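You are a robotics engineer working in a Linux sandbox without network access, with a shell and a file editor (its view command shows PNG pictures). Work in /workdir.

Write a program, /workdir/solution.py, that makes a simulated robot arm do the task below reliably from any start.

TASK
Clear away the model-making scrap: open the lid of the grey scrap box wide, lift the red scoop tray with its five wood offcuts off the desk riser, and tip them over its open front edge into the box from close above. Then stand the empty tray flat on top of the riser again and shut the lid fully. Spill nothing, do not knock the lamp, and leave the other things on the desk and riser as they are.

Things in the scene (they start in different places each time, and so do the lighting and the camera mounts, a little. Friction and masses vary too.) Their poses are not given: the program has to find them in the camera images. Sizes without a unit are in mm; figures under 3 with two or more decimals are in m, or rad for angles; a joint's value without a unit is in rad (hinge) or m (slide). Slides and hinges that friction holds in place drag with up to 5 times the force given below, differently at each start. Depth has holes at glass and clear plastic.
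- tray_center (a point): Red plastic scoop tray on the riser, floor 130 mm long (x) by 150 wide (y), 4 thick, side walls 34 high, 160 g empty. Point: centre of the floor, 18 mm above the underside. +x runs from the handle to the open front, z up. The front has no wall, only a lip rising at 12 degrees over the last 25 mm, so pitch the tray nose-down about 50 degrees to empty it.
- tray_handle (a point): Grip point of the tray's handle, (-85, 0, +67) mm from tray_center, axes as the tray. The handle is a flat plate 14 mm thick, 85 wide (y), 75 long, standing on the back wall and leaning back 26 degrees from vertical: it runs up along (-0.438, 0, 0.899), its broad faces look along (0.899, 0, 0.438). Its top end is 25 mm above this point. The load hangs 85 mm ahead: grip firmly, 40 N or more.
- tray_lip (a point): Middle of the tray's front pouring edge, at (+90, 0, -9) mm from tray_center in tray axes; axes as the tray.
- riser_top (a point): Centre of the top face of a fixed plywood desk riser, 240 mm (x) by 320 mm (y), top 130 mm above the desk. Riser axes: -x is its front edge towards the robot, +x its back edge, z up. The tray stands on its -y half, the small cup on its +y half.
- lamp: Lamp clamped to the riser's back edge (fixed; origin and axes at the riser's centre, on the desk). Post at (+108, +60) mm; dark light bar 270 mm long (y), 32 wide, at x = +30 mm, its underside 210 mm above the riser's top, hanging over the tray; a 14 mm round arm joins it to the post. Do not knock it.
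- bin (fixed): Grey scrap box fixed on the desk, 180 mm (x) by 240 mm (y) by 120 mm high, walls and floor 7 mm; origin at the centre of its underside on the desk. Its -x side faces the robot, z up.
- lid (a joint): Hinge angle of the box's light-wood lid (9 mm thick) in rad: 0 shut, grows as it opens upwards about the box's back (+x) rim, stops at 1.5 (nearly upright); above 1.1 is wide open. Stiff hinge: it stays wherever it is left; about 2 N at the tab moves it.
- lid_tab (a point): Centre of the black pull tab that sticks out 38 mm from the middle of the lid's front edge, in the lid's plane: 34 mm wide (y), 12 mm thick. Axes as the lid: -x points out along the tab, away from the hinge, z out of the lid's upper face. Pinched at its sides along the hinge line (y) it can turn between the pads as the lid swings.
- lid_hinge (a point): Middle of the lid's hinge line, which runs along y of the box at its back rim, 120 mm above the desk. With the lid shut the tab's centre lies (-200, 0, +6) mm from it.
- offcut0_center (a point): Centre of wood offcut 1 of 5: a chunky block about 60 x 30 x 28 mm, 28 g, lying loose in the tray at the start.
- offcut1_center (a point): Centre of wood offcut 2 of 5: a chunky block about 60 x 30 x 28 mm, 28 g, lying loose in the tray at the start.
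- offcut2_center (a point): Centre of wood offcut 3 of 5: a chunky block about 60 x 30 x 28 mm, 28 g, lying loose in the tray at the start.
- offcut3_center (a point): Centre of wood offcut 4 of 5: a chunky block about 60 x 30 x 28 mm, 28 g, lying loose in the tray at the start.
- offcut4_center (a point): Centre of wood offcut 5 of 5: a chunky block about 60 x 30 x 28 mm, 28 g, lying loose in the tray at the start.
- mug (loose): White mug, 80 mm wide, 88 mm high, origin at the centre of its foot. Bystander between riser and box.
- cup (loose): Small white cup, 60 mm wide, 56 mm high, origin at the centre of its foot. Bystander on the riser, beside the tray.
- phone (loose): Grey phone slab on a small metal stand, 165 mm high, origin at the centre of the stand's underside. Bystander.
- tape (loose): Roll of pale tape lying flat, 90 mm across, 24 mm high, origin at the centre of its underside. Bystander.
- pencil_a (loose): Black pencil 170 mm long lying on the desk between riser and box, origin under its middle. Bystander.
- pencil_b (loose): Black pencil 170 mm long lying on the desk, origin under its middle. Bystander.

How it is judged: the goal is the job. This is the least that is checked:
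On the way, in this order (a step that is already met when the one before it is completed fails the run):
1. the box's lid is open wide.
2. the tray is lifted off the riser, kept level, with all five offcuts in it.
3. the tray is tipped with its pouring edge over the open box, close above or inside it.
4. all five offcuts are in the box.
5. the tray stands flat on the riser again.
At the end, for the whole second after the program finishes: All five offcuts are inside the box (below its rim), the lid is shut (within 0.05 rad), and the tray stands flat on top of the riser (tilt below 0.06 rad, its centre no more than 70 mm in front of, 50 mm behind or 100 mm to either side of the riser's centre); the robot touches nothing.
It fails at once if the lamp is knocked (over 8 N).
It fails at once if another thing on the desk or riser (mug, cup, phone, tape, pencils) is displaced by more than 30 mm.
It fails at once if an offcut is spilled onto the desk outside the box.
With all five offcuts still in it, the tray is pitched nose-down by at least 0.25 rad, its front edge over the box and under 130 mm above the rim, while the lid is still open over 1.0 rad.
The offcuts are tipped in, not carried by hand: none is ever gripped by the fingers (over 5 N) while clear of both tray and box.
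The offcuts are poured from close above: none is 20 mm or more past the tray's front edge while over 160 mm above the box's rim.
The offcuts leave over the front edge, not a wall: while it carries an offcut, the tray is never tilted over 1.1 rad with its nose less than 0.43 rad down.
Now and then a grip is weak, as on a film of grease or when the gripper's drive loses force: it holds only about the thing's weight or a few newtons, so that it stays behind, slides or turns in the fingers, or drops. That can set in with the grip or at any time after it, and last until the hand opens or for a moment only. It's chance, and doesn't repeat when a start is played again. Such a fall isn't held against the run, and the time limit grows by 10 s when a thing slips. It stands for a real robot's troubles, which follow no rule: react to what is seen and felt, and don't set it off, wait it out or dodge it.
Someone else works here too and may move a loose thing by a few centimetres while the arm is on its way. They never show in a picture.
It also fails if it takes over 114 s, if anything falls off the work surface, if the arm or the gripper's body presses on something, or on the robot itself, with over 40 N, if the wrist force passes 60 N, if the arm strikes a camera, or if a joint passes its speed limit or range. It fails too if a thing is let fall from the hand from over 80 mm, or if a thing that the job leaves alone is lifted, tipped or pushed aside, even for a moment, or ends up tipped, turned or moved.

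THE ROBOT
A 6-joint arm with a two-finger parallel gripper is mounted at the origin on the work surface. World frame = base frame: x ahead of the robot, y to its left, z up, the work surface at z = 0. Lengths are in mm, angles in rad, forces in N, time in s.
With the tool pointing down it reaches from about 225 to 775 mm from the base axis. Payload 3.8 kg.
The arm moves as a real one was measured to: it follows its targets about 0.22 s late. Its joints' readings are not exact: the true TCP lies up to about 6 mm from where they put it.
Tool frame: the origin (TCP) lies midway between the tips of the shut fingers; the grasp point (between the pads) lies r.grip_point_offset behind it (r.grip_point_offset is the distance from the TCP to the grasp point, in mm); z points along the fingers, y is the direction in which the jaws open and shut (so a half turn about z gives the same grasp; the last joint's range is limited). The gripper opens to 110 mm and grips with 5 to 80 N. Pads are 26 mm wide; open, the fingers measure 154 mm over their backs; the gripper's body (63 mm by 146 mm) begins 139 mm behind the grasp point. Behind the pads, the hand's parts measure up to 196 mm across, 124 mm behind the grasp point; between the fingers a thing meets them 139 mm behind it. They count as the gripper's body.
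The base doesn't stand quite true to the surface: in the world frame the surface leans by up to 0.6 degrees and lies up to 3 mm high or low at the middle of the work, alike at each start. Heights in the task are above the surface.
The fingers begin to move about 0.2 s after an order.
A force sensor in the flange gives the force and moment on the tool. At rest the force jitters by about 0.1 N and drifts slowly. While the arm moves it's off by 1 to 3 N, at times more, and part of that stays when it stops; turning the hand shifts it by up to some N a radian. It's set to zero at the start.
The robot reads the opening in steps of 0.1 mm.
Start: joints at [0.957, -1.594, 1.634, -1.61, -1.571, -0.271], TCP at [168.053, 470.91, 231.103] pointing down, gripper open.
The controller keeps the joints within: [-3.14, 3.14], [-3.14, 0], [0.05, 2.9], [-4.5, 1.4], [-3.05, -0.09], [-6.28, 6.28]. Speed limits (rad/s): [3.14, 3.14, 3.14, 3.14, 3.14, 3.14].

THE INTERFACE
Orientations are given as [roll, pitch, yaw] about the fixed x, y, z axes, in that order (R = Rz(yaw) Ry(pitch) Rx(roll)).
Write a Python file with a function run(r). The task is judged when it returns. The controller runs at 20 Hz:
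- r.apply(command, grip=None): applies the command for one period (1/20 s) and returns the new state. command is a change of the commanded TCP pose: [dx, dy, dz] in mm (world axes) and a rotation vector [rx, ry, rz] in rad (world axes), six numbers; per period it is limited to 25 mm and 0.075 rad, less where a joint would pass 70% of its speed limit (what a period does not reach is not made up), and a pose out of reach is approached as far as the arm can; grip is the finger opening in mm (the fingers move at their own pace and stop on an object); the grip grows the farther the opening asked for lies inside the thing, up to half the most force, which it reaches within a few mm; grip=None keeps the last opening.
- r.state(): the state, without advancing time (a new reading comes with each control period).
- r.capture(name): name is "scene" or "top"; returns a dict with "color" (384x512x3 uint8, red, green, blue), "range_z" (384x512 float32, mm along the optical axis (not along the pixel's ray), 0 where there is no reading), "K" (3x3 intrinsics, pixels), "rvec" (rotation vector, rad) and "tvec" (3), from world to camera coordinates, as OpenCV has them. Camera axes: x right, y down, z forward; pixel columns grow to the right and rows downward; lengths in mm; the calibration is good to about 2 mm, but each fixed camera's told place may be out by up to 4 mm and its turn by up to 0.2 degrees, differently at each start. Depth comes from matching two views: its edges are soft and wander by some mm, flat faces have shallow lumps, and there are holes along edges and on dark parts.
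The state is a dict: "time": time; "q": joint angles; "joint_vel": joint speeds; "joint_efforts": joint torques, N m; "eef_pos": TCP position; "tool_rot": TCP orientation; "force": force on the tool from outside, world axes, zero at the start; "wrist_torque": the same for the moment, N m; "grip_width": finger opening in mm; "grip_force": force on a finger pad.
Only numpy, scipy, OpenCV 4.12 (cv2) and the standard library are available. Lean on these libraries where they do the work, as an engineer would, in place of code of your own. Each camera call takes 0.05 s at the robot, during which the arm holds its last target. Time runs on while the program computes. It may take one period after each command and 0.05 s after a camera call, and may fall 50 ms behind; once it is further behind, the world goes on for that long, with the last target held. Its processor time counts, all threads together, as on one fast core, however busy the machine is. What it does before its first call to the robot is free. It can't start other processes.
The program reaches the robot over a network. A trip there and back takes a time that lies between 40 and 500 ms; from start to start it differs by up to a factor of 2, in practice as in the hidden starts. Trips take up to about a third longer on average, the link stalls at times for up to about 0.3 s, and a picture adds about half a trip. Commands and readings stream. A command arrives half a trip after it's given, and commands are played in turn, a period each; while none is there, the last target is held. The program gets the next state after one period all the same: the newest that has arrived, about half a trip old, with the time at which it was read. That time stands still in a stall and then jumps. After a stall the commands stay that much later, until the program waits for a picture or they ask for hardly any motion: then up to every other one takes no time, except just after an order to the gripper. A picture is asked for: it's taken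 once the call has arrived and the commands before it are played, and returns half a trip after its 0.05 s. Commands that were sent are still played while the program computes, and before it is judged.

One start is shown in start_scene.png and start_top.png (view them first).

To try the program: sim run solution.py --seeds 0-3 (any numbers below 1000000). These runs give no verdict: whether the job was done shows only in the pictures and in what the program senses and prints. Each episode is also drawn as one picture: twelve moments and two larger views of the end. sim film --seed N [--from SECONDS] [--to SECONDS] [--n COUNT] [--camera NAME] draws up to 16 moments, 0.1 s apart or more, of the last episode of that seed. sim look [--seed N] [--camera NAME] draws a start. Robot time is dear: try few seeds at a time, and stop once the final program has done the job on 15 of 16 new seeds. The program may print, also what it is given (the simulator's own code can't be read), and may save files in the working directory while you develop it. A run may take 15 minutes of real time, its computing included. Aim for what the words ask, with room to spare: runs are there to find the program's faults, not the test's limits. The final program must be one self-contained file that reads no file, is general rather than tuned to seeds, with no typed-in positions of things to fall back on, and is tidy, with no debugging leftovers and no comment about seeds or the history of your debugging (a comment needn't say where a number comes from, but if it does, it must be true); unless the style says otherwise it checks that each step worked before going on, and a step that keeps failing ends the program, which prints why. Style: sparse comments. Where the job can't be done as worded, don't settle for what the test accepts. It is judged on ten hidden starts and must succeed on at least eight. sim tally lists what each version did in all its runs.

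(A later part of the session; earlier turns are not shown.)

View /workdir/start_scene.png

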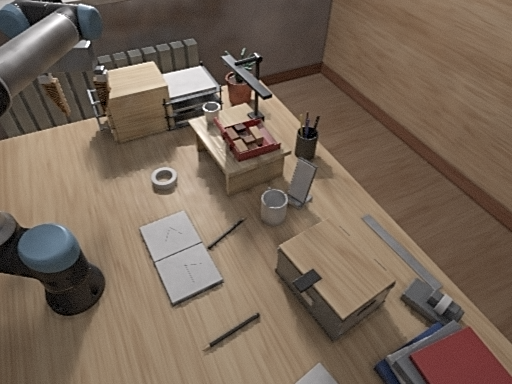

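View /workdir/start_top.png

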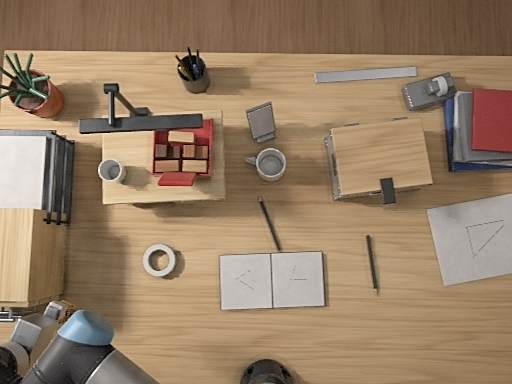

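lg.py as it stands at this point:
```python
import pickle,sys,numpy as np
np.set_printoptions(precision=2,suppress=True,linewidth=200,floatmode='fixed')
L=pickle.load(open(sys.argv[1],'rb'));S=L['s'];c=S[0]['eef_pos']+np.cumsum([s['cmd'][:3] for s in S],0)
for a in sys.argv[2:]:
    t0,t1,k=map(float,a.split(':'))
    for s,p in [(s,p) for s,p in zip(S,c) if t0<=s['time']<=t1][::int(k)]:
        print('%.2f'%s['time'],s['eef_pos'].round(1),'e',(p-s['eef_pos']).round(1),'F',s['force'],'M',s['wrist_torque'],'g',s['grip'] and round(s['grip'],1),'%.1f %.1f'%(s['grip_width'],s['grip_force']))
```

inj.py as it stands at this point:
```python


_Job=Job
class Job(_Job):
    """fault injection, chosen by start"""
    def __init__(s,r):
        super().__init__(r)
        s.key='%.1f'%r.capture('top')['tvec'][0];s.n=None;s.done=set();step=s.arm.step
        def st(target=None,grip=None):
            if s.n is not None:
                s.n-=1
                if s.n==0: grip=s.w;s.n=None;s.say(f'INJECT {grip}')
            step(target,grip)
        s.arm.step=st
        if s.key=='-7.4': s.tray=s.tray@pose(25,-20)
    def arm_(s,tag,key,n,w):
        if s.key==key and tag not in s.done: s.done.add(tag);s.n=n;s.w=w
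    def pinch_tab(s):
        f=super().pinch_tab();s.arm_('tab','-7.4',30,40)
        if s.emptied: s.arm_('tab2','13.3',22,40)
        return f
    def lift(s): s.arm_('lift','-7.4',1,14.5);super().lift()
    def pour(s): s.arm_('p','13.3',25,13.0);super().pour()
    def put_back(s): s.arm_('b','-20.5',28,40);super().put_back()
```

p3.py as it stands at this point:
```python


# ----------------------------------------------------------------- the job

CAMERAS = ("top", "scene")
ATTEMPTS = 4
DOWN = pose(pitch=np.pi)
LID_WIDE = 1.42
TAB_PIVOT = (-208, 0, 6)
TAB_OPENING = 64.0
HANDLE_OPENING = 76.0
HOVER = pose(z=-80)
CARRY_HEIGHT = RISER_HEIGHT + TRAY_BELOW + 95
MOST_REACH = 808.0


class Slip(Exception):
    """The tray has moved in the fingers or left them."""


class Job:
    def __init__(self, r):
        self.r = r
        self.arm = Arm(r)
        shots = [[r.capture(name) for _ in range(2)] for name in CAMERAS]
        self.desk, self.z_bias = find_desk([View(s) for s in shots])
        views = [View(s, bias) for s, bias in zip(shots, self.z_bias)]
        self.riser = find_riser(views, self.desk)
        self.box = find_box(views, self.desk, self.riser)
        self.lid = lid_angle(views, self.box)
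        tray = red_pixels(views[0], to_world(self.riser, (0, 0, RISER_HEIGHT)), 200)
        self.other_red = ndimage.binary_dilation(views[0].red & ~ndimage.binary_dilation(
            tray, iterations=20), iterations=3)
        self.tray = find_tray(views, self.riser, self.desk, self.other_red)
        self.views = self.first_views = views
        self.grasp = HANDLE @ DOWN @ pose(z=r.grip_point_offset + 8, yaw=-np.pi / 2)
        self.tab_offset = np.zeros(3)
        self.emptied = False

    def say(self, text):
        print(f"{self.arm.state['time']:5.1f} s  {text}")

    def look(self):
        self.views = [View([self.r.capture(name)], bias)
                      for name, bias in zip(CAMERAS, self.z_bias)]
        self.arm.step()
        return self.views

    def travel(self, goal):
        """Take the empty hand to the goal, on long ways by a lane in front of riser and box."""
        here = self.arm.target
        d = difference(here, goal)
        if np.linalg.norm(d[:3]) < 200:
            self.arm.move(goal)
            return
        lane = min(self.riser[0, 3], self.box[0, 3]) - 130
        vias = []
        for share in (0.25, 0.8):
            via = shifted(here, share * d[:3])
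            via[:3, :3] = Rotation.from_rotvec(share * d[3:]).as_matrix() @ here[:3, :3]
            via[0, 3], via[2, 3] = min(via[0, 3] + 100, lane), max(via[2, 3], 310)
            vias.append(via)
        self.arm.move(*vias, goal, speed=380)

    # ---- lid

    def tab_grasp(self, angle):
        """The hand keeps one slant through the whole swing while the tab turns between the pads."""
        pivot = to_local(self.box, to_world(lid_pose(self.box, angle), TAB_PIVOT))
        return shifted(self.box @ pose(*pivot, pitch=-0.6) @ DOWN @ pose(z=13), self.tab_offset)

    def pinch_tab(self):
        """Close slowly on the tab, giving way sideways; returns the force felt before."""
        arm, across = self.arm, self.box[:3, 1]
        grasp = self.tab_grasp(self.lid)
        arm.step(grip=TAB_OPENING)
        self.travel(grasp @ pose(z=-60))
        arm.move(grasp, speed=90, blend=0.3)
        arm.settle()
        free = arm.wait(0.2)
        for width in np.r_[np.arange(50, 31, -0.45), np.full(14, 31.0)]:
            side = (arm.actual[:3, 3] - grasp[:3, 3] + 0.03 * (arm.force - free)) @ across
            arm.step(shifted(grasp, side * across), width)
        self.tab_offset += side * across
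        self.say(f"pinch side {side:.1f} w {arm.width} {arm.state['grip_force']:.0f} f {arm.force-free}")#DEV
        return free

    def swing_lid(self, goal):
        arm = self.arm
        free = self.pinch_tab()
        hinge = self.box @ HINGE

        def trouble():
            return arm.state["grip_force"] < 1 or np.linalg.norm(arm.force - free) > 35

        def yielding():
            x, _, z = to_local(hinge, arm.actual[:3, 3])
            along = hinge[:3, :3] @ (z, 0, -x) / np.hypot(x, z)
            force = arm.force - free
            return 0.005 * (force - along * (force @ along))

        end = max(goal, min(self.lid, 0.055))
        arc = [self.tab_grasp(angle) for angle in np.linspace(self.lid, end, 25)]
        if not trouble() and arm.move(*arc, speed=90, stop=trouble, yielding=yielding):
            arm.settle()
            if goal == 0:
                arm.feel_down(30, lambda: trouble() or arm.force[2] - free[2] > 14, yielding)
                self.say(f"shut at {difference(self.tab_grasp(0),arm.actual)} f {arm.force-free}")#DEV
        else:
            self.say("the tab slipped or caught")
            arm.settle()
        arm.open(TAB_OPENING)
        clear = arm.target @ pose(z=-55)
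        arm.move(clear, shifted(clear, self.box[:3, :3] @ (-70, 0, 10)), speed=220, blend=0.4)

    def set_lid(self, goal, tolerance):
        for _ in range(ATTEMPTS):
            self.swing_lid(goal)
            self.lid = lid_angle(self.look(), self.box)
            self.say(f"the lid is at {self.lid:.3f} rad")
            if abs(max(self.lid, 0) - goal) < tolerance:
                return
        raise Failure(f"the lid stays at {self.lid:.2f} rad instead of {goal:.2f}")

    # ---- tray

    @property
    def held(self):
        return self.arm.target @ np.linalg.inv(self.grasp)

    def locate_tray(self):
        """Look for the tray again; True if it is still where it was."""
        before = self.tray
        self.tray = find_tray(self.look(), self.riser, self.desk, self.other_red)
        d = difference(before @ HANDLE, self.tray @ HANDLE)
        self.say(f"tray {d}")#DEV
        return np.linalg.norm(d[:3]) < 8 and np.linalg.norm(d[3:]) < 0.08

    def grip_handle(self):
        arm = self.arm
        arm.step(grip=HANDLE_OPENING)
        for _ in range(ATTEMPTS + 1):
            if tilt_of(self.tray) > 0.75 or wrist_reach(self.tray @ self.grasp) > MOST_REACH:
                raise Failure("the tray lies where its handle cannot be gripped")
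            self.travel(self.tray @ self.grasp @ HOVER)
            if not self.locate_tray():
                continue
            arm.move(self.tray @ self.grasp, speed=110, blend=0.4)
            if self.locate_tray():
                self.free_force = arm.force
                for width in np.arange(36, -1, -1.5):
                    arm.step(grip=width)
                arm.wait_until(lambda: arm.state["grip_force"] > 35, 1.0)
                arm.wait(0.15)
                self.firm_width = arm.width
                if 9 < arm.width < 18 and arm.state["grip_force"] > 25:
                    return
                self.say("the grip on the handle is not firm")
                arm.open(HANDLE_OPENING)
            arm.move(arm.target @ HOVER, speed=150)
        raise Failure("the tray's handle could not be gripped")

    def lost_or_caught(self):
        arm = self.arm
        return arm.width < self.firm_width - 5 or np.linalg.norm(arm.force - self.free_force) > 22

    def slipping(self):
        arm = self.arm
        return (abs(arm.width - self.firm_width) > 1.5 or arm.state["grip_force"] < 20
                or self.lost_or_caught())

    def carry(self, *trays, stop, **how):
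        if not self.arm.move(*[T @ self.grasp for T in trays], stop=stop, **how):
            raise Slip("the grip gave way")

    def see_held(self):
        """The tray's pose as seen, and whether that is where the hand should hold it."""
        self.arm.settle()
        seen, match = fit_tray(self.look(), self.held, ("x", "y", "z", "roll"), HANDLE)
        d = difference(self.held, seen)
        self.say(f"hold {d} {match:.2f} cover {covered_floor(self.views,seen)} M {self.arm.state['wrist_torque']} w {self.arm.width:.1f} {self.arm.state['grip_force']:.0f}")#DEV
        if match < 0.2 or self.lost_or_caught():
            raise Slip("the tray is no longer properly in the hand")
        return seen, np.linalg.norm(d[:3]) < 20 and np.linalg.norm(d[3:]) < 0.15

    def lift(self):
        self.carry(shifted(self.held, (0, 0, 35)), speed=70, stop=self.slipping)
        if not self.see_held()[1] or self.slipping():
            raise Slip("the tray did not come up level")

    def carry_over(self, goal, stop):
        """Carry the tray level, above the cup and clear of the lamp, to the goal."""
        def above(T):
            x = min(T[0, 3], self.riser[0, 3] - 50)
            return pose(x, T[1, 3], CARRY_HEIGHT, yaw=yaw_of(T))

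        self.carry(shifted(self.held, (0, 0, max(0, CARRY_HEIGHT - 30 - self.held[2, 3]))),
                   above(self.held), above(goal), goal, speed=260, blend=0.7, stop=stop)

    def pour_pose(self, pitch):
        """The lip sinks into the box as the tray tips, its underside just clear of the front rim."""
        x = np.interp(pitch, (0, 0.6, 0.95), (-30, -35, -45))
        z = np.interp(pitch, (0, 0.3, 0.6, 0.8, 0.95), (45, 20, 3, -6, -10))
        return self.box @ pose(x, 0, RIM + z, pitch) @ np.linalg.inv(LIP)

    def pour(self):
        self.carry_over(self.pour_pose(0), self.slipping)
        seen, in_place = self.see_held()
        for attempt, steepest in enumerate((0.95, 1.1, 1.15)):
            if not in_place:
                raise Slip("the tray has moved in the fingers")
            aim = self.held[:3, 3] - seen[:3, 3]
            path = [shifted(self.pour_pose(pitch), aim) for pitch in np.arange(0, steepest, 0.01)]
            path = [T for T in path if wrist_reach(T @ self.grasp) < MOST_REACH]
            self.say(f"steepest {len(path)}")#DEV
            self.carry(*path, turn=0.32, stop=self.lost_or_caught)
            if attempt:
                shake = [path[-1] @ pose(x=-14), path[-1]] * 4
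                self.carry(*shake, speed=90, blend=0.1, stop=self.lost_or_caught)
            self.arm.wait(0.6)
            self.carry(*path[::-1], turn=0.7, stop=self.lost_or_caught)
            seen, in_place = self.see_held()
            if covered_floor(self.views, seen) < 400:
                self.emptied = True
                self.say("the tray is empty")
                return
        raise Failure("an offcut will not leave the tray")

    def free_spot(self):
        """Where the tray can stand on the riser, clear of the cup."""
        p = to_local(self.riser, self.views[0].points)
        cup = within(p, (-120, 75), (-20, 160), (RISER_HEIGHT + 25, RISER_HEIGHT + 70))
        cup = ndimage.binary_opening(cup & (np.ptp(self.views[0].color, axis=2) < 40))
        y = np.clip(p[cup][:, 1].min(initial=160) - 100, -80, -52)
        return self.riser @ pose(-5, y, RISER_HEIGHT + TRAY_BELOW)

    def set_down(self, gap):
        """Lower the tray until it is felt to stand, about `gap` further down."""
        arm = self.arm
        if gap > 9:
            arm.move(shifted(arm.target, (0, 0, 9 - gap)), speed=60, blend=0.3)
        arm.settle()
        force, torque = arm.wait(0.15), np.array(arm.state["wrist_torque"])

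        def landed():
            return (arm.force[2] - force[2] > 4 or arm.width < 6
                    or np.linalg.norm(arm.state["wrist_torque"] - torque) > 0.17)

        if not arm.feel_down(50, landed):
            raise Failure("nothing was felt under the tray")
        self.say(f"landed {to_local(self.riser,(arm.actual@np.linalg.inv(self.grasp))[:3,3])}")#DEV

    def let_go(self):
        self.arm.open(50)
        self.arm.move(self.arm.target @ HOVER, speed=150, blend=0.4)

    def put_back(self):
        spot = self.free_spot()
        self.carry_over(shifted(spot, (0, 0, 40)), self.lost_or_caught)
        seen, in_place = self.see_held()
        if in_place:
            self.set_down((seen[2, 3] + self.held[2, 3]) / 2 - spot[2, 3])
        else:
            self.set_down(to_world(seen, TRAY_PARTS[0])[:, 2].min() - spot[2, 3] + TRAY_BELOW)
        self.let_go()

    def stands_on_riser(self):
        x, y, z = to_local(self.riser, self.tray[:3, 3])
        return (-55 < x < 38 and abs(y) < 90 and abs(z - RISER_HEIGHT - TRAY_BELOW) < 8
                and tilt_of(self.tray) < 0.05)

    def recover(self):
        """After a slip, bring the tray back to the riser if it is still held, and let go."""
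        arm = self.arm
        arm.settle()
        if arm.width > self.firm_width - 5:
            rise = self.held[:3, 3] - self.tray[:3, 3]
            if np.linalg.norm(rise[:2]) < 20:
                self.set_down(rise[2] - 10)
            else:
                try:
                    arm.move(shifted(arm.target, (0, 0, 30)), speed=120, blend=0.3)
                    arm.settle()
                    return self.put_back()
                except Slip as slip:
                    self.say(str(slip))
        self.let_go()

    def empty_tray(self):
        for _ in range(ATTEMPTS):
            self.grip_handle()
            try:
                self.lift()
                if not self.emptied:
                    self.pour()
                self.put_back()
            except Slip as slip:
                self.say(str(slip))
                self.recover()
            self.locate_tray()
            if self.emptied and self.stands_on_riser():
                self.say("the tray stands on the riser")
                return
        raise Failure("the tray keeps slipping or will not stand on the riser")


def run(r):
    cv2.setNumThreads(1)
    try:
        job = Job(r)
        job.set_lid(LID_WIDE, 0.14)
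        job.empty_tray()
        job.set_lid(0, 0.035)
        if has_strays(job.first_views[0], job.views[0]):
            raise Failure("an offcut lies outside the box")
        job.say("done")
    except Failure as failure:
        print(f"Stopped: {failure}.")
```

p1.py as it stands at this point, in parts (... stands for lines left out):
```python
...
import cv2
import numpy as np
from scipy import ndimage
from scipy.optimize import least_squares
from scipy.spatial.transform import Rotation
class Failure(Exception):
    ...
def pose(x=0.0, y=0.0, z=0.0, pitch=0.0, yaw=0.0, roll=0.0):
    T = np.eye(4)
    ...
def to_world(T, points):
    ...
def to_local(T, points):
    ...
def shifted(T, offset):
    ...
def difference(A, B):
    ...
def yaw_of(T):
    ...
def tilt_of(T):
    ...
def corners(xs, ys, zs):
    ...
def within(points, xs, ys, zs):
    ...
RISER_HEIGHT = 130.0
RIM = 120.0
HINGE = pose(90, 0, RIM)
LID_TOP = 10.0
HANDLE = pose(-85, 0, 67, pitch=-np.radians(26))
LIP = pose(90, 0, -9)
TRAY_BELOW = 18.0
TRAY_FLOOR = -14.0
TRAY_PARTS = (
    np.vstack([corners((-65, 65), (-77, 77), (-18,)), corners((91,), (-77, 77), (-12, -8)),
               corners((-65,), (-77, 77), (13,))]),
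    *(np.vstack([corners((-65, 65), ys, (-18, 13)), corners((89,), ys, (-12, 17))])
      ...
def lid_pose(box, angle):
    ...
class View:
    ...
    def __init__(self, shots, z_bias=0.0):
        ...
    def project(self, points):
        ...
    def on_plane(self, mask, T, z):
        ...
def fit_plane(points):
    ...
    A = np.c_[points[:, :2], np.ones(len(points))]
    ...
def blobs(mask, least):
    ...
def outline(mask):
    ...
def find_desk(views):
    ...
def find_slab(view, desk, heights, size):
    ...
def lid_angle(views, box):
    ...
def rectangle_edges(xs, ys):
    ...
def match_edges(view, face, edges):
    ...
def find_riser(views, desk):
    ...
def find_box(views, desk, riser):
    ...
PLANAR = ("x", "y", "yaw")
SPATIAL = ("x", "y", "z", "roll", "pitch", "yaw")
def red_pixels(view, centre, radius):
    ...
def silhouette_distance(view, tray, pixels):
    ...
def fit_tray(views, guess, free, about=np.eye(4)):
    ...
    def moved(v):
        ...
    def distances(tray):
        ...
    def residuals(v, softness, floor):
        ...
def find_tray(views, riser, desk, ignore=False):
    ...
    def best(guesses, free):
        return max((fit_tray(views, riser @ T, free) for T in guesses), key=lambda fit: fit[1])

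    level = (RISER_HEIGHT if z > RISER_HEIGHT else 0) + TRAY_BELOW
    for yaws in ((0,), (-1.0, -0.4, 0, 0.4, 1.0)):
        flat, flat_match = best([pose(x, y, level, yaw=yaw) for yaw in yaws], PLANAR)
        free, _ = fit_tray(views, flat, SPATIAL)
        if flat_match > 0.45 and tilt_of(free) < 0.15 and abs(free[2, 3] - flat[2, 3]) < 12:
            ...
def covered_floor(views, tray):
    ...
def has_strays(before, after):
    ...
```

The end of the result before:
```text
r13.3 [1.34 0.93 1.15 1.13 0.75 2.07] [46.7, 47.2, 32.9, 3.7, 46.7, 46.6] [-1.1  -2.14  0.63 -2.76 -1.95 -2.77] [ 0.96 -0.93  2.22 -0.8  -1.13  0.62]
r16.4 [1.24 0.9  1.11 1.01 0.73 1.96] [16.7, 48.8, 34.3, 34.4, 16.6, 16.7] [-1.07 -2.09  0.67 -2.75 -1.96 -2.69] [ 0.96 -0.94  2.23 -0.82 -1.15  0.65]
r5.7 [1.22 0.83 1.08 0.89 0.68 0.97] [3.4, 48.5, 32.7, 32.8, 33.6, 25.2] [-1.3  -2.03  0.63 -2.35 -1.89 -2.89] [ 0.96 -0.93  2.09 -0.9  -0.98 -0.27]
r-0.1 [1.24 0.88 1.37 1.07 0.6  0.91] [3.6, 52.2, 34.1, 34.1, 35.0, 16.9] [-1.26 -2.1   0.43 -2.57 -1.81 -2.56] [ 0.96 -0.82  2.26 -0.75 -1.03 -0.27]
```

```bash
cd /workdir; sed -i 's/self.arm.move(\*vias, goal, speed=380)/self.arm.move(*vias, goal, speed=350, turn=0.68)/' p3.py
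python3 - <<'E'
s=open('inj.py').read()
s=s[:s.index("        if s.key=='-7.4': s.tray")]+'''    def arm_(s,tag,key,n,w):
        if s.key==key and tag not in s.done: s.done.add(tag);s.n=n;s.w=w
    def lift(s): s.arm_('lift','13.3',1,14.5);super().lift()
    def pour(s):
        global covered_floor
        s.arm_('p','13.3',35,13.6)
        if s.key=='-0.1':
            cf=covered_floor;t=s.arm.state['time'];covered_floor=lambda v,T: 999 if s.arm.state['time']<t+22 else cf(v,T)
        super().pour()
'''
open('inj.py','w').write(s)
E
cat p1.py p2.py p3.py inj.py wrap.py > devinj.py; sim run devinj.py --seeds 1,7
```

```text
seed 1: ran (98.32 s, 0.94 s of it while the program computed)
  peaks (forces smoothed over 0.04 s; joint_speed as a share of its limit): {'wrist_N': 24.95, 'joint_speed': 0.5}
  printed:
      8.9 s  pinch side -0.0 w 31.784 32 f [ 0.151 -0.363  0.21 ]
     15.3 s  the lid is at 1.428 rad
     19.1 s  tray [ 0.058 -0.16  -0.     0.    -0.     0.002]
     20.9 s  tray [-0.103  0.133  0.    -0.     0.    -0.001]
     22.3 s  INJECT 14.5
     22.7 s  the grip gave way
     23.9 s  hold [ -5.321  -0.965 -10.162   0.011   0.001   0.005] 0.72 cover 1576.0 M [-0.186  1.438 -0.004] w 14.5 1
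     25.8 s  landed [ -4.598 -57.128 153.419]
     28.0 s  tray [-3.166  0.014  0.012 -0.     0.    -0.01 ]
     29.3 s  tray [ 0.106  0.035 -0.    -0.     0.    -0.001]
     31.1 s  tray [-0.097 -0.083  0.     0.    -0.     0.003]
     34.5 s  hold [-7.024 -1.5   -6.032  0.04   0.004  0.019] 0.74 cover 1656.0 M [-0.188  1.747 -0.019] w 12.2 40
     36.3 s  INJECT 13.6
     36.7 s  the grip gave way
     40.3 s  hold [-7.323 -0.984 -8.363  0.018  0.002  0.009] 0.78 cover 1840.0 M [-0.262  1.736 -0.017] w 13.8 8
     43.5 s  landed [ -4.878 -52.194 153.424]
     45.6 s  tray [-0.015  1.724  0.001  0.    -0.     0.028]
     46.9 s  tray [ 0.111 -0.608 -0.001  0.    -0.     0.008]
     48.7 s  tray [-0.033  0.404  0.    -0.     0.    -0.004]
     50.2 s  the grip on the handle is not firm
     53.0 s  tray [-5.244 -1.016  0.019 -0.     0.    -0.006]
     54.8 s  tray [-0.048  0.361  0.    -0.     0.    -0.003]
     58.3 s  hold [-6.72  -0.666 -3.159 -0.004 -0.    -0.002] 0.75 cover 1656.0 M [-0.23   1.732 -0.007] w 12.1 40
     63.2 s  hold [-1.159 -3.898  0.414  0.027 -0.001  0.013] 0.79 cover 1852.0 M [ 0.081  1.766 -0.024] w 12.1 40
     63.2 s  steepest 95
     70.4 s  hold [-0.099 -3.287 -0.094  0.027 -0.001  0.013] 0.72 cover 0.0 M [ 0.056  1.47  -0.024] w 12.1 40
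     70.4 s  the tray is empty
     75.3 s  hold [-6.588 -0.483 -3.403  0.008  0.001  0.004] 0.72 cover 0.0 M [-0.233  1.436 -0.02 ] w 12.1 40
     78.1 s  landed [ -5.062 -51.971 151.257]
     80.2 s  tray [ 3.81   1.789 -0.013  0.    -0.     0.006]
     80.2 s  the tray stands on the riser
     88.0 s  pinch side 2.9 w 31.509999999999998 19 f [-2.028  1.299  0.589]
     94.7 s  shut at [ 0.606 -2.755  0.418  0.    -0.003 -0.   ] f [-11.808  -4.341  15.719]
     96.8 s  the lid is at -0.004 rad
    Stopped: an offcut lies outside the box.
    data/q13.3.pkl
seed 7: ran (83.38 s, 0.62 s of it while the program computed)
  peaks (forces smoothed over 0.04 s; joint_speed as a share of its limit): {'wrist_N': 27.66, 'joint_speed': 0.46}
  printed:
      9.8 s  pinch side 3.7 w 31.647000000000002 28 f [ 3.713  1.858 -3.419]
     16.3 s  the lid is at 1.426 rad
     20.0 s  tray [ 0.432  0.212 -0.003 -0.    -0.    -0.005]
     22.0 s  tray [ 0.227 -0.47   0.001  0.     0.     0.002]
     25.9 s  hold [-2.876 -3.101  2.128  0.069 -0.003  0.033] 0.79 cover 2544.0 M [ 0.071  1.695 -0.011] w 12.2 40
     30.4 s  hold [-3.132  3.409 -1.886  0.003 -0.     0.002] 0.98 cover 999 M [ 0.121  1.703 -0.022] w 12.2 40
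     30.4 s  steepest 95
     37.7 s  hold [-2.798  2.536 -1.839  0.008 -0.001  0.004] 0.96 cover 999 M [ 0.101  1.407 -0.012] w 12.1 40
     37.7 s  steepest 97
     46.5 s  hold [-2.603  2.493 -2.163 -0.     0.    -0.   ] 0.98 cover 999 M [ 0.105  1.404 -0.012] w 12.1 40
     46.5 s  steepest 97
     55.1 s  hold [-2.589  2.474 -2.163  0.004 -0.     0.002] 0.98 cover 0.0 M [ 0.102  1.421 -0.019] w 12.1 40
     55.1 s  the tray is empty
     59.6 s  hold [-1.738 -1.14  -1.202 -0.027  0.004 -0.013] 0.76 cover 0.0 M [ 0.211  1.424 -0.018] w 12.1 40
     62.9 s  landed [ -5.031 -52.008 148.39 ]
     65.2 s  tray [-17.82   14.337   0.032  -0.001  -0.     -0.116]
     65.2 s  the tray stands on the riser
     72.6 s  pinch side 0.2 w 31.647000000000002 28 f [-0.508  0.272 -0.077]
     79.5 s  shut at [ 0.7   -0.184 -0.401 -0.001 -0.001  0.   ] f [-12.892   5.786  15.753]
     81.9 s  the lid is at -0.009 rad
     81.9 s  done
    data/q-0.1.pkl
seed 1 drawn, picture: /workdir/pics/film_25_1.png
seed 7 drawn, picture: /workdir/pics/film_25_7.png
2 run
```

View /workdir/pics/film_25_1.png

```bash
cd /workdir; python3 lg.py data/q13.3.pkl 49.6:50.8:2; cat > t7.py <<'E'
exec(open('p1.py').read()+open('p2.py').read()+open('p3.py').read())
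import pickle,glob
np.set_printoptions(precision=1,suppress=True)
def bd(p,*r):
    lo,hi=np.transpose(r);return np.linalg.norm(np.maximum(np.maximum(lo-p,p-hi),0),axis=-1).min()
for f in sorted(glob.glob('data/[rq]*.pkl')):
    L=pickle.load(open(f,'rb'));C=L['c']
    desk,b=find_desk([View([C[0][2],C[1][2]]),View([C[2][2],C[3][2]])]);V=[View([C[2*j][2],C[2*j+1][2]],b[j]) for j in (0,1)]
    R=find_riser(V,desk);B=find_box(V,desk,R);before=V[0];out=[]
    for t,n,c,s in C[-6:]:
      if n=='top':
        after=View([c],b[0]);rise = after.points[..., 2] - before.points[..., 2]
        red, _, blue = cv2.split(after.color)
        wooden = (red > 1.3 * blue) & ~ndimage.binary_dilation(after.red, iterations=3)
        bare = before.points[..., 2] < RISER_HEIGHT + 12
        out+=[(round(t),int(m.sum()),after.points[m].mean(0)) for m in blobs(ndimage.binary_opening((rise > 16) & (rise < 70) & wooden & bare,np.ones((5, 5))), 20)]
    dl=dd=1e9
    for s in L['s'][::2]:
        r,p,y=s['tool_rot'];T=pose(*s['eef_pos'],p,y,r);w=s['grip_width']/2
        P=np.vstack([corners((-32,0,32),np.linspace(-73,73,15),np.linspace(-240,-158,6)),corners((-16,16),np.linspace(-w-43,w+43,9),(-158,-135)),*[corners((-13,13),(-w-k*25,w+k*25),(-k*115,)) for k in np.linspace(0,1,8)]])
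        P=to_world(T,P);dl=min(dl,bd(to_local(R,P),(14,46),(-135,135),(340,365)))
        if s['grip_width']<20: dd=min(dd,bd(to_local(lid_pose(B,1.42),P),(-219,0),(-120,120),(0,12)))
    print(f,B[:2,3],'lamp %.0f lid %.0f'%(dl,dd),out)
E
python3 t7.py
```

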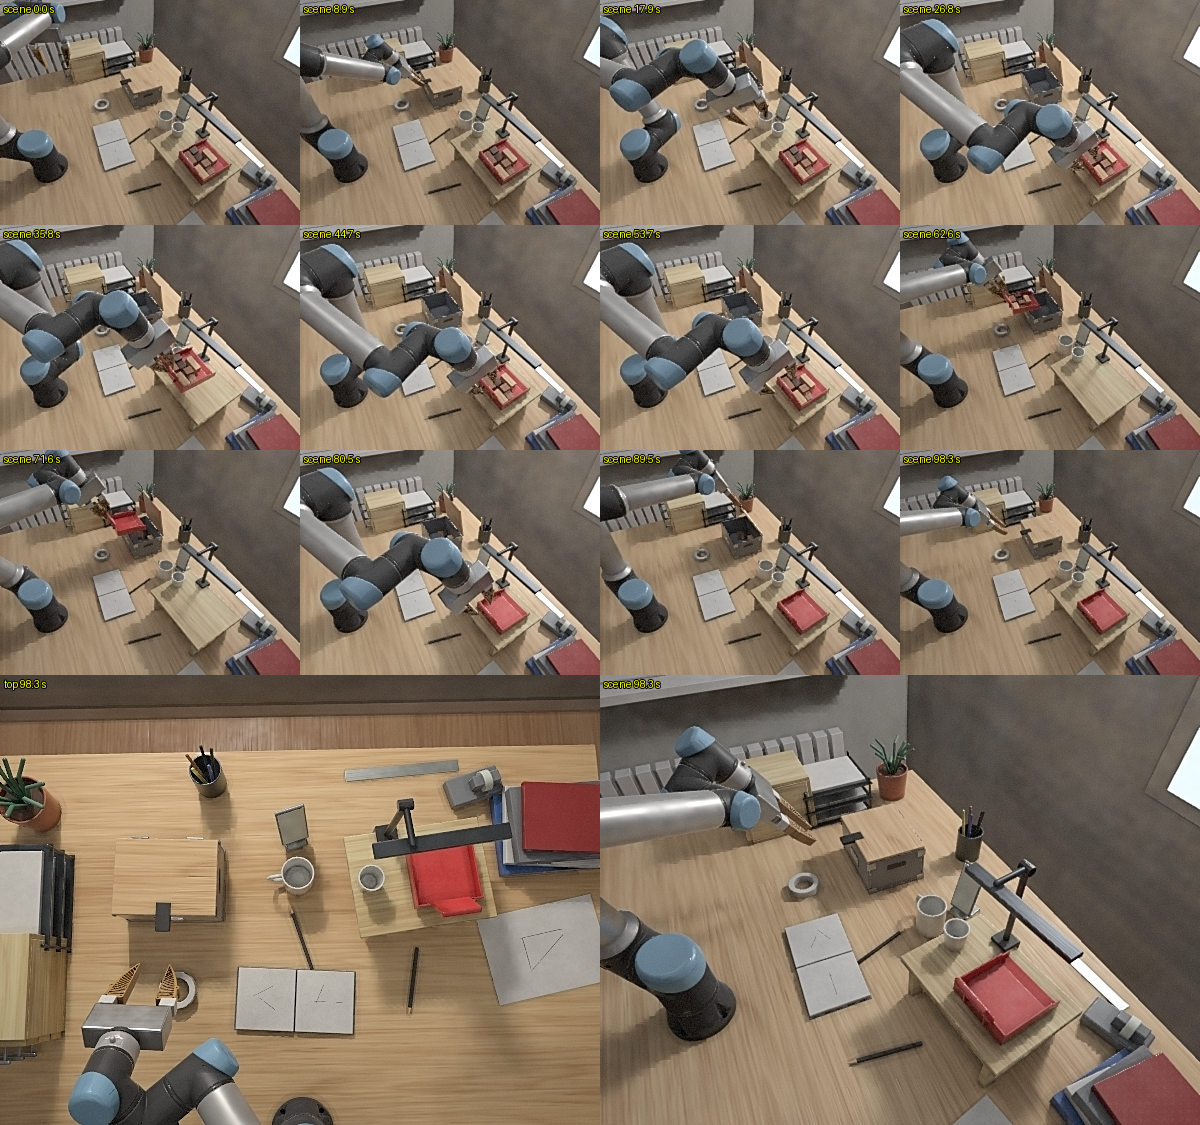

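```text
49.62 [ 515.20 -339.60  191.20] e [-0.00 -0.00 -0.00] F [1.16 2.21 3.36] M [-0.13  0.43 -0.02] g 12.0 23.8 1.0
49.71 [ 515.50 -339.60  191.50] e [-0.30 -0.00 -0.30] F [0.99 2.25 5.53] M [-0.02  0.19  0.03] g 9.0 21.1 1.3
49.82 [ 515.60 -339.60  191.80] e [-0.50  0.00 -0.70] F [0.43 2.82 7.68] M [ 0.14 -0.03  0.09] g 6.0 17.9 1.7
49.90 [ 515.70 -339.60  191.90] e [-0.50  0.10 -0.70] F [1.06 2.29 8.69] M [ 0.12 -0.31  0.07] g 3.0 15.5 2.3
50.02 [ 516.20 -339.70  192.50] e [-1.00  0.10 -1.30] F [ 3.42  3.23 11.03] M [ 0.25 -1.64  0.09] g 0.0 12.3 39.5
50.12 [ 515.90 -339.70  192.20] e [-0.70  0.10 -1.10] F [0.95 2.17 4.45] M [-0.09  0.16 -0.00] g None 13.4 12.2
50.22 [ 515.40 -339.50  191.50] e [-0.20 -0.00 -0.30] F [1.08 2.48 3.64] M [-0.11  0.46  0.00] g 76.0 13.8 4.4
50.31 [ 515.40 -339.50  191.40] e [-0.20 -0.00 -0.30] F [1.21 2.70 3.79] M [-0.10  0.45  0.00] g None 13.8 4.3
50.39 [ 515.40 -339.50  191.40] e [-0.20 -0.00 -0.30] F [1.48 2.60 4.17] M [-0.10  0.44  0.01] g None 13.8 4.3
50.50 [ 515.40 -339.50  191.40] e [-0.20 -0.00 -0.30] F [1.26 2.64 4.01] M [-0.10  0.44  0.01] g None 13.8 4.3
50.62 [ 515.20 -339.60  191.20] e [-0.00 -0.00 -0.00] F [-0.41  1.55  2.56] M [-0.19  1.13 -0.01] g None 30.8 0.0
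50.72 [ 515.20 -339.60  191.20] e [ 0.00 -0.00  0.00] F [-0.56  2.12  2.76] M [-0.19  1.12 -0.01] g None 66.0 0.0
50.80 [ 515.20 -339.60  191.20] e [ 0.00 -0.00  0.00] F [-0.33  1.71  3.04] M [-0.18  1.11 -0.01] g None 74.3 0.0
data/q-0.1.pkl [ 625.2 -298.3] lamp 57 lid 43 []
data/q-20.5.pkl [ 609.9 -264.9] lamp 66 lid 47 [(29, 127, array([ 523.6, -249.6,  186.1]))]
data/q-7.4.pkl [ 593.2 -303. ] lamp 66 lid 47 []
data/q13.3.pkl [599.9 310.9] lamp 78 lid 44 [(63, 80, array([514.5, 316.6, 190. ]))]
data/r-0.1.pkl [ 625.2 -298.3] lamp 57 lid 49 [(66, 25, array([ 539.9, -240.2,   95.3]))]
data/r-1.0.pkl [ 615.9 -297.3] lamp 69 lid 42 [(46, 25, array([691.4, 280.5, 130.1]))]
data/r-19.0.pkl [ 627.  -272.5] lamp 71 lid 41 []
data/r-20.5.pkl [ 609.9 -264.9] lamp 66 lid 45 [(41, 30, array([752. , 659. ,  45.3]))]
data/r-28.1.pkl [ 600.6 -301.6] lamp 58 lid 37 [(38, 40, array([ 53.8, -33.2, 136.1]))]
data/r-32.1.pkl [ 622.9 -288.6] lamp 64 lid 45 []
data/r-7.4.pkl [ 593.2 -303. ] lamp 77 lid 52 []
data/r10.2.pkl [624.8 271.3] lamp 70 lid 43 []
data/r13.3.pkl [599.9 310.9] lamp 78 lid 45 [(61, 25, array([1412.7,   73. , -701. ]))]
data/r16.4.pkl [608.4 261.1] lamp 75 lid 39 []
data/r2.7.pkl [ 601.2 -287.2] lamp 69 lid 45 []
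data/r5.7.pkl [ 627.6 -272.6] lamp 60 lid 45 []
```

```bash
cd /workdir; python3 - <<'E'
def rep(s,a,b):
    assert a in s,a
    return s.replace(a,b)
s=open('p1.py').read()
s=rep(s,"    bare = before.points[..., 2] < RISER_HEIGHT + 12\n","""    x, y, z = np.moveaxis(before.points, 2, 0)
    bare = (np.minimum(abs(z), abs(z - RISER_HEIGHT)) < 16) & (np.hypot(x, y) > 150)
""")
s=rep(s,'''        if flat_match > 0.45''','''        if flat_match > 0.45''')
open('p1.py','w').write(s)
E
cat p1.py p2.py p3.py | grep -v '#DEV' > solution.py; awk 'length>100' solution.py; wc -l solution.py; sed -n '/- the job/,$p' solution.py
```

```bash
cd /workdir; sim run solution.py --seeds 100-107
```

```text
        """The lip sinks into the box as the tray tips, its underside just clear of the front rim."""
793 solution.py
# ----------------------------------------------------------------- the job

CAMERAS = ("top", "scene")
ATTEMPTS = 4
DOWN = pose(pitch=np.pi)
LID_WIDE = 1.42
TAB_PIVOT = (-208, 0, 6)
TAB_OPENING = 64.0
HANDLE_OPENING = 76.0
HOVER = pose(z=-80)
CARRY_HEIGHT = RISER_HEIGHT + TRAY_BELOW + 95
MOST_REACH = 808.0


class Slip(Exception):
    """The tray has moved in the fingers or left them."""


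class Job:
    def __init__(self, r):
        self.r = r
        self.arm = Arm(r)
        shots = [[r.capture(name) for _ in range(2)] for name in CAMERAS]
        self.desk, self.z_bias = find_desk([View(s) for s in shots])
        views = [View(s, bias) for s, bias in zip(shots, self.z_bias)]
        self.riser = find_riser(views, self.desk)
        self.box = find_box(views, self.desk, self.riser)
        self.lid = lid_angle(views, self.box)
        tray = red_pixels(views[0], to_world(self.riser, (0, 0, RISER_HEIGHT)), 200)
        self.other_red = ndimage.binary_dilation(views[0].red & ~ndimage.binary_dilation(
            tray, iterations=20), iterations=3)
        self.tray = find_tray(views, self.riser, self.desk, self.other_red)
        self.views = self.first_views = views
        self.grasp = HANDLE @ DOWN @ pose(z=r.grip_point_offset + 8, yaw=-np.pi / 2)
        self.tab_offset = np.zeros(3)
        self.firm_width = self.free_force = None
        self.emptied = False

    def say(self, text):
        print(f"{self.arm.state['time']:5.1f} s  {text}")

    def look(self):
        self.views = [View([self.r.capture(name)], bias)
                      for name, bias in zip(CAMERAS, self.z_bias)]
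        self.arm.step()
        return self.views

    def travel(self, goal):
        """Take the empty hand to the goal, on long ways by a lane in front of riser and box."""
        here = self.arm.target
        d = difference(here, goal)
        if np.linalg.norm(d[:3]) < 200:
            self.arm.move(goal)
            return
        lane = min(self.riser[0, 3], self.box[0, 3]) - 130
        vias = []
        for share in (0.25, 0.8):
            via = shifted(here, share * d[:3])
            via[:3, :3] = Rotation.from_rotvec(share * d[3:]).as_matrix() @ here[:3, :3]
            via[0, 3], via[2, 3] = min(via[0, 3] + 100, lane), max(via[2, 3], 310)
            vias.append(via)
        self.arm.move(*vias, goal, speed=350, turn=0.68)

    # ---- lid

    def tab_grasp(self, angle):
        """The hand keeps one slant through the whole swing while the tab turns between the pads."""
        pivot = to_local(self.box, to_world(lid_pose(self.box, angle), TAB_PIVOT))
        return shifted(self.box @ pose(*pivot, pitch=-0.6) @ DOWN @ pose(z=13), self.tab_offset)

    def pinch_tab(self):
        """Close slowly on the tab, giving way sideways; returns the force felt before."""
        arm, across = self.arm, self.box[:3, 1]
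        grasp = self.tab_grasp(self.lid)
        arm.step(grip=TAB_OPENING)
        self.travel(grasp @ pose(z=-60))
        arm.move(grasp, speed=90, blend=0.3)
        arm.settle()
        free = arm.wait(0.2)
        for width in np.r_[np.arange(50, 31, -0.45), np.full(14, 31.0)]:
            side = (arm.actual[:3, 3] - grasp[:3, 3] + 0.03 * (arm.force - free)) @ across
            arm.step(shifted(grasp, side * across), width)
        self.tab_offset += side * across
        if arm.state["grip_force"] < 0.3:
            self.tab_offset += 6 * grasp[:3, 2]
        return free

    def swing_lid(self, goal):
        arm = self.arm
        free = self.pinch_tab()
        hinge = self.box @ HINGE

        def trouble():
            return arm.state["grip_force"] < 0.3 or np.linalg.norm(arm.force - free) > 35

        def yielding():
            x, _, z = to_local(hinge, arm.actual[:3, 3])
            along = hinge[:3, :3] @ (z, 0, -x) / np.hypot(x, z)
            force = arm.force - free
            return 0.005 * (force - along * (force @ along))

        end = max(goal, min(self.lid, 0.055))
        arc = [self.tab_grasp(angle) for angle in np.linspace(self.lid, end, 25)]
        if not trouble() and arm.move(*arc, speed=90, stop=trouble, yielding=yielding):
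            arm.settle()
            if goal == 0:
                arm.feel_down(30, lambda: trouble() or arm.force[2] - free[2] > 14, yielding)
        else:
            self.say("the tab slipped or caught")
            arm.settle()
        arm.open(TAB_OPENING)
        clear = arm.target @ pose(z=-55)
        arm.move(clear, shifted(clear, self.box[:3, :3] @ (-70, 0, 10)), speed=220, blend=0.4)

    def set_lid(self, goal, tolerance):
        for _ in range(ATTEMPTS):
            self.swing_lid(goal)
            self.lid = lid_angle(self.look(), self.box)
            self.say(f"the lid is at {self.lid:.3f} rad")
            if abs(max(self.lid, 0) - goal) < tolerance:
                return
        raise Failure(f"the lid stays at {self.lid:.2f} rad instead of {goal:.2f}")

    # ---- tray

    @property
    def held(self):
        return self.arm.target @ np.linalg.inv(self.grasp)

    def locate_tray(self):
        """Look for the tray again; True if it is still where it was."""
        before = self.tray
        self.tray = find_tray(self.look(), self.riser, self.desk, self.other_red)
        d = difference(before @ HANDLE, self.tray @ HANDLE)
        return np.linalg.norm(d[:3]) < 8 and np.linalg.norm(d[3:]) < 0.08

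    def grip_handle(self):
        arm = self.arm
        arm.step(grip=HANDLE_OPENING)
        for _ in range(ATTEMPTS + 1):
            if tilt_of(self.tray) > 0.75 or wrist_reach(self.tray @ self.grasp) > MOST_REACH:
                raise Failure("the tray lies where its handle cannot be gripped")
            self.travel(self.tray @ self.grasp @ HOVER)
            if not self.locate_tray():
                continue
            arm.move(self.tray @ self.grasp, speed=110, blend=0.4)
            if self.locate_tray():
                self.free_force = arm.force
                for width in np.arange(36, -1, -1.5):
                    arm.step(grip=width)
                arm.wait_until(lambda: arm.state["grip_force"] > 35, 1.0)
                arm.wait(0.15)
                self.firm_width = arm.width
                if 9 < arm.width < 18 and arm.state["grip_force"] > 25:
                    return
                self.say("the grip on the handle is not firm")
                arm.open(HANDLE_OPENING)
            arm.move(arm.target @ HOVER, speed=150)
        raise Failure("the tray's handle could not be gripped")

    def lost(self):
        return self.arm.width < self.firm_width - 5

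    def caught(self):
        return np.linalg.norm(self.arm.force - self.free_force) > 22

    def lost_or_caught(self):
        return self.lost() or self.caught()

    def slipping(self):
        weak = abs(self.arm.width - self.firm_width) > 1.5 or self.arm.state["grip_force"] < 20
        return weak or self.caught()

    def carry(self, *trays, stop, **how):
        if not self.arm.move(*[T @ self.grasp for T in trays], stop=stop, **how):
            raise Slip("the grip gave way")

    def see_held(self):
        """The carried tray's pose as seen, or None if it is nowhere near where it should be."""
        self.arm.settle()
        seen, match = fit_tray(self.look(), self.held, BETWEEN_PADS, HANDLE)
        return seen if match > 0.25 else None

    def in_place(self, seen):
        if seen is None:
            return False
        d = difference(self.held, seen)
        return np.linalg.norm(d[:3]) < 20 and np.linalg.norm(d[3:]) < 0.15

    def check_hold(self):
        seen = self.see_held()
        if self.slipping() or not self.in_place(seen):
            raise Slip("the tray does not sit firmly in the hand")
        return seen

    def lift(self):
        self.carry(shifted(self.held, (0, 0, 35)), speed=70, stop=self.slipping)
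        self.check_hold()

    def carry_over(self, goal, stop):
        """Carry the tray level, above the cup and clear of the lamp, to the goal."""
        def above(T):
            x = min(T[0, 3], self.riser[0, 3] - 50)
            return pose(x, T[1, 3], CARRY_HEIGHT, yaw=yaw_of(T))

        self.carry(shifted(self.held, (0, 0, max(0, CARRY_HEIGHT - 30 - self.held[2, 3]))),
                   above(self.held), above(goal), goal, speed=260, blend=0.7, stop=stop)

    def pour_pose(self, pitch):
        """The lip sinks into the box as the tray tips, its underside just clear of the front rim."""
        x = np.interp(pitch, (0, 0.6, 0.95), (-30, -35, -45))
        z = np.interp(pitch, (0, 0.3, 0.6, 0.8, 0.95), (45, 20, 3, -6, -10))
        return self.box @ pose(x, 0, RIM + z, pitch) @ np.linalg.inv(LIP)

    def pour(self):
        self.carry_over(self.pour_pose(0), self.slipping)
        seen = self.check_hold()
        for attempt, steepest in enumerate((0.95, 1.05, 1.12)):
            aim = self.held[:3, 3] - seen[:3, 3]
            path = [shifted(self.pour_pose(pitch), aim) for pitch in np.arange(0, steepest, 0.01)]
            path = [T for T in path if wrist_reach(T @ self.grasp) < MOST_REACH]
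            self.carry(*path, turn=0.32, stop=self.lost_or_caught)
            if attempt:
                shake = [path[-1] @ pose(x=-14), path[-1]] * 4
                self.carry(*shake, speed=90, blend=0.1, stop=self.lost_or_caught)
            self.arm.wait(0.6)
            self.carry(*path[::-1], turn=0.7, stop=self.lost_or_caught)
            seen = self.see_held()
            if seen is not None and covered_floor(self.views, seen) < 400:
                self.emptied = True
                self.say("the tray is empty")
                return
            if self.slipping() or not self.in_place(seen):
                raise Slip("the tray has moved in the fingers")
        raise Failure("an offcut will not leave the tray")

    def free_spot(self):
        """Where the tray can stand on the riser, clear of the cup."""
        top = self.views[0]
        p = to_local(self.riser, top.points)
        cup = within(p, (-120, 75), (-20, 160), (RISER_HEIGHT + 25, RISER_HEIGHT + 70))
        cup &= (np.ptp(top.color, axis=2) < 40) & ~ndimage.maximum_filter(top.red, 17)
        cup = ndimage.binary_opening(cup)
        y = np.clip(p[cup][:, 1].min(initial=160) - 100, -80, -52)
        return self.riser @ pose(-5, y, RISER_HEIGHT + TRAY_BELOW)

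    def set_down(self, spot):
        """Lower the tray, which hangs above the spot, until it is felt to stand."""
        arm = self.arm
        seen = self.see_held()
        if seen is not None:
            lowest = to_local(spot, to_world(seen, TRAY_PARTS[0]))[:, 2].min() + TRAY_BELOW
            gap = min(lowest + 3, self.held[2, 3] - spot[2, 3])
            arm.move(shifted(arm.target, (0, 0, min(0, 9 - gap))), speed=60, blend=0.3,
                     stop=self.caught)
            arm.settle()
        force, torque = arm.wait(0.15), np.array(arm.state["wrist_torque"])

        def landed():
            # In a weak grip the tray droops, and its first touch does not mean that it stands.
            touch = np.linalg.norm(arm.state["wrist_torque"] - torque) > 0.2
            return (touch and not self.slipping() or arm.force[2] - force[2] > 5
                    or self.lost_or_caught())

        if not arm.feel_down(self.held[2, 3] - spot[2, 3] + 15, landed):
            self.say("the tray was not felt to land")

    def let_go(self):
        self.arm.open(50)
        self.arm.move(self.arm.target @ HOVER, speed=150, blend=0.4)

    def put_back(self):
        spot = self.free_spot()
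        self.carry_over(shifted(spot, (0, 0, 40)), self.lost_or_caught)
        self.set_down(spot)

    def stands_on_riser(self):
        x, y, z = to_local(self.riser, self.tray[:3, 3])
        return (-55 < x < 38 and abs(y) < 90 and abs(z - RISER_HEIGHT - TRAY_BELOW) < 8
                and tilt_of(self.tray) < 0.05)

    def recover(self):
        """After a slip, stand the tray where it was picked up if that is below, or on the riser."""
        if self.caught():
            self.arm.move(shifted(self.arm.actual, (-10, 0, 25)), speed=120, blend=0.2)
            self.arm.settle()
        if self.lost():
            return
        if np.linalg.norm(self.held[:2, 3] - self.tray[:2, 3]) < 15:
            self.set_down(self.tray)
            return
        try:
            self.put_back()
        except Slip as slip:
            self.say(str(slip))

    def empty_tray(self):
        for _ in range(ATTEMPTS):
            self.grip_handle()
            try:
                self.lift()
                if not self.emptied:
                    self.pour()
                self.put_back()
            except Slip as slip:
                self.say(str(slip))
                self.recover()
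            self.let_go()
            self.locate_tray()
            if self.emptied and self.stands_on_riser():
                self.say("the tray stands on the riser")
                return
        raise Failure("the tray keeps slipping or will not stand on the riser")


def run(r):
    cv2.setNumThreads(1)
    try:
        job = Job(r)
        job.set_lid(LID_WIDE, 0.14)
        job.empty_tray()
        job.set_lid(0, 0.035)
        if has_strays(job.first_views[0], job.views[0]):
            raise Failure("an offcut lies outside the box")
        job.say("done")
    except Failure as failure:
        print(f"Stopped: {failure}.")
```

```text
seed 100: ran (65.38 s, 0.5 s of it while the program computed)
  peaks (forces smoothed over 0.04 s; joint_speed as a share of its limit): {'wrist_N': 32.75, 'joint_speed': 0.39}
  printed:
     15.9 s  the lid is at 1.459 rad
     37.5 s  the tray is empty
     48.0 s  the tray stands on the riser
     63.8 s  the lid is at -0.008 rad
     63.8 s  done
seed 101: ran (66.94 s, 0.41 s of it while the program computed)
  peaks (forces smoothed over 0.04 s; joint_speed as a share of its limit): {'wrist_N': 26.18, 'joint_speed': 0.48}
  printed:
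     15.8 s  the lid is at 1.437 rad
     37.8 s  the tray is empty
     48.1 s  the tray stands on the riser
     65.4 s  the lid is at -0.011 rad
     65.4 s  done
seed 102: ran (62.83 s, 0.48 s of it while the program computed)
  peaks (forces smoothed over 0.04 s; joint_speed as a share of its limit): {'wrist_N': 27.92, 'joint_speed': 0.39}
  printed:
     15.3 s  the lid is at 1.408 rad
     35.2 s  the tray is empty
     44.5 s  the tray stands on the riser
     61.4 s  the lid is at -0.009 rad
     61.4 s  done
seed 103: ran (64.6 s, 0.41 s of it while the program computed)
  peaks (forces smoothed over 0.04 s; joint_speed as a share of its limit): {'wrist_N': 27.61, 'joint_speed': 0.5}
  printed:
     15.2 s  the lid is at 1.433 rad
     36.6 s  the tray is empty
     46.3 s  the tray stands on the riser
     63.1 s  the lid is at -0.013 rad
     63.1 s  done
seed 104: ran (66.56 s, 0.36 s of it while the program computed)
  peaks (forces smoothed over 0.04 s; joint_speed as a share of its limit): {'wrist_N': 32.26, 'joint_speed': 0.37}
  printed:
     16.2 s  the lid is at 1.444 rad
     38.5 s  the tray is empty
     48.9 s  the tray stands on the riser
     65.0 s  the lid is at -0.001 rad
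     65.0 s  done
seed 105: ran (65.47 s, 0.52 s of it while the program computed)
  peaks (forces smoothed over 0.04 s; joint_speed as a share of its limit): {'wrist_N': 29.26, 'joint_speed': 0.37}
  printed:
     15.7 s  the lid is at 1.409 rad
     36.8 s  the tray is empty
     46.9 s  the tray stands on the riser
     64.0 s  the lid is at -0.005 rad
     64.0 s  done
seed 106: ran (67.15 s, 0.45 s of it while the program computed)
  peaks (forces smoothed over 0.04 s; joint_speed as a share of its limit): {'wrist_N': 26.79, 'joint_speed': 0.45}
  printed:
     15.8 s  the lid is at 1.420 rad
     37.7 s  the tray is empty
     47.9 s  the tray stands on the riser
     65.6 s  the lid is at -0.012 rad
     65.6 s  done
seed 107: ran (62.39 s, 0.38 s of it while the program computed)
  peaks (forces smoothed over 0.04 s; joint_speed as a share of its limit): {'wrist_N': 26.72, 'joint_speed': 0.38}
  printed:
     15.4 s  the lid is at 1.424 rad
     35.2 s  the tray is empty
     44.7 s  the tray stands on the riser
     60.9 s  the lid is at -0.013 rad
     60.9 s  done
seed 100 drawn, picture: /workdir/pics/film_33_100.png
seed 101 drawn, picture: /workdir/pics/film_33_101.png
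seed 102 drawn, picture: /workdir/pics/film_33_102.png
seed 103 drawn, picture: /workdir/pics/film_33_103.png
seed 104 drawn, picture: /workdir/pics/film_33_104.png
seed 105 drawn, picture: /workdir/pics/film_33_105.png
seed 106 drawn, picture: /workdir/pics/film_33_106.png
seed 107 drawn, picture: /workdir/pics/film_33_107.png
8 run
```

```bash
cd /workdir; for s in 100 101 102 103 104 105 106 107; do sim film --seed $s --from 0 --to 45 --n 2 --camera top; done; python3 -c "
import cv2,glob
for f in glob.glob('pics/part_*_100.png'): print(f,cv2.imread(f).shape)"
```

```text
picture: /workdir/pics/part_1_100.png
picture: /workdir/pics/part_2_101.png
picture: /workdir/pics/part_3_102.png
picture: /workdir/pics/part_4_103.png
picture: /workdir/pics/part_5_104.png
picture: /workdir/pics/part_6_105.png
picture: /workdir/pics/part_7_106.png
picture: /workdir/pics/part_8_107.png
pics/part_1_100.png (450, 1200, 3)
```

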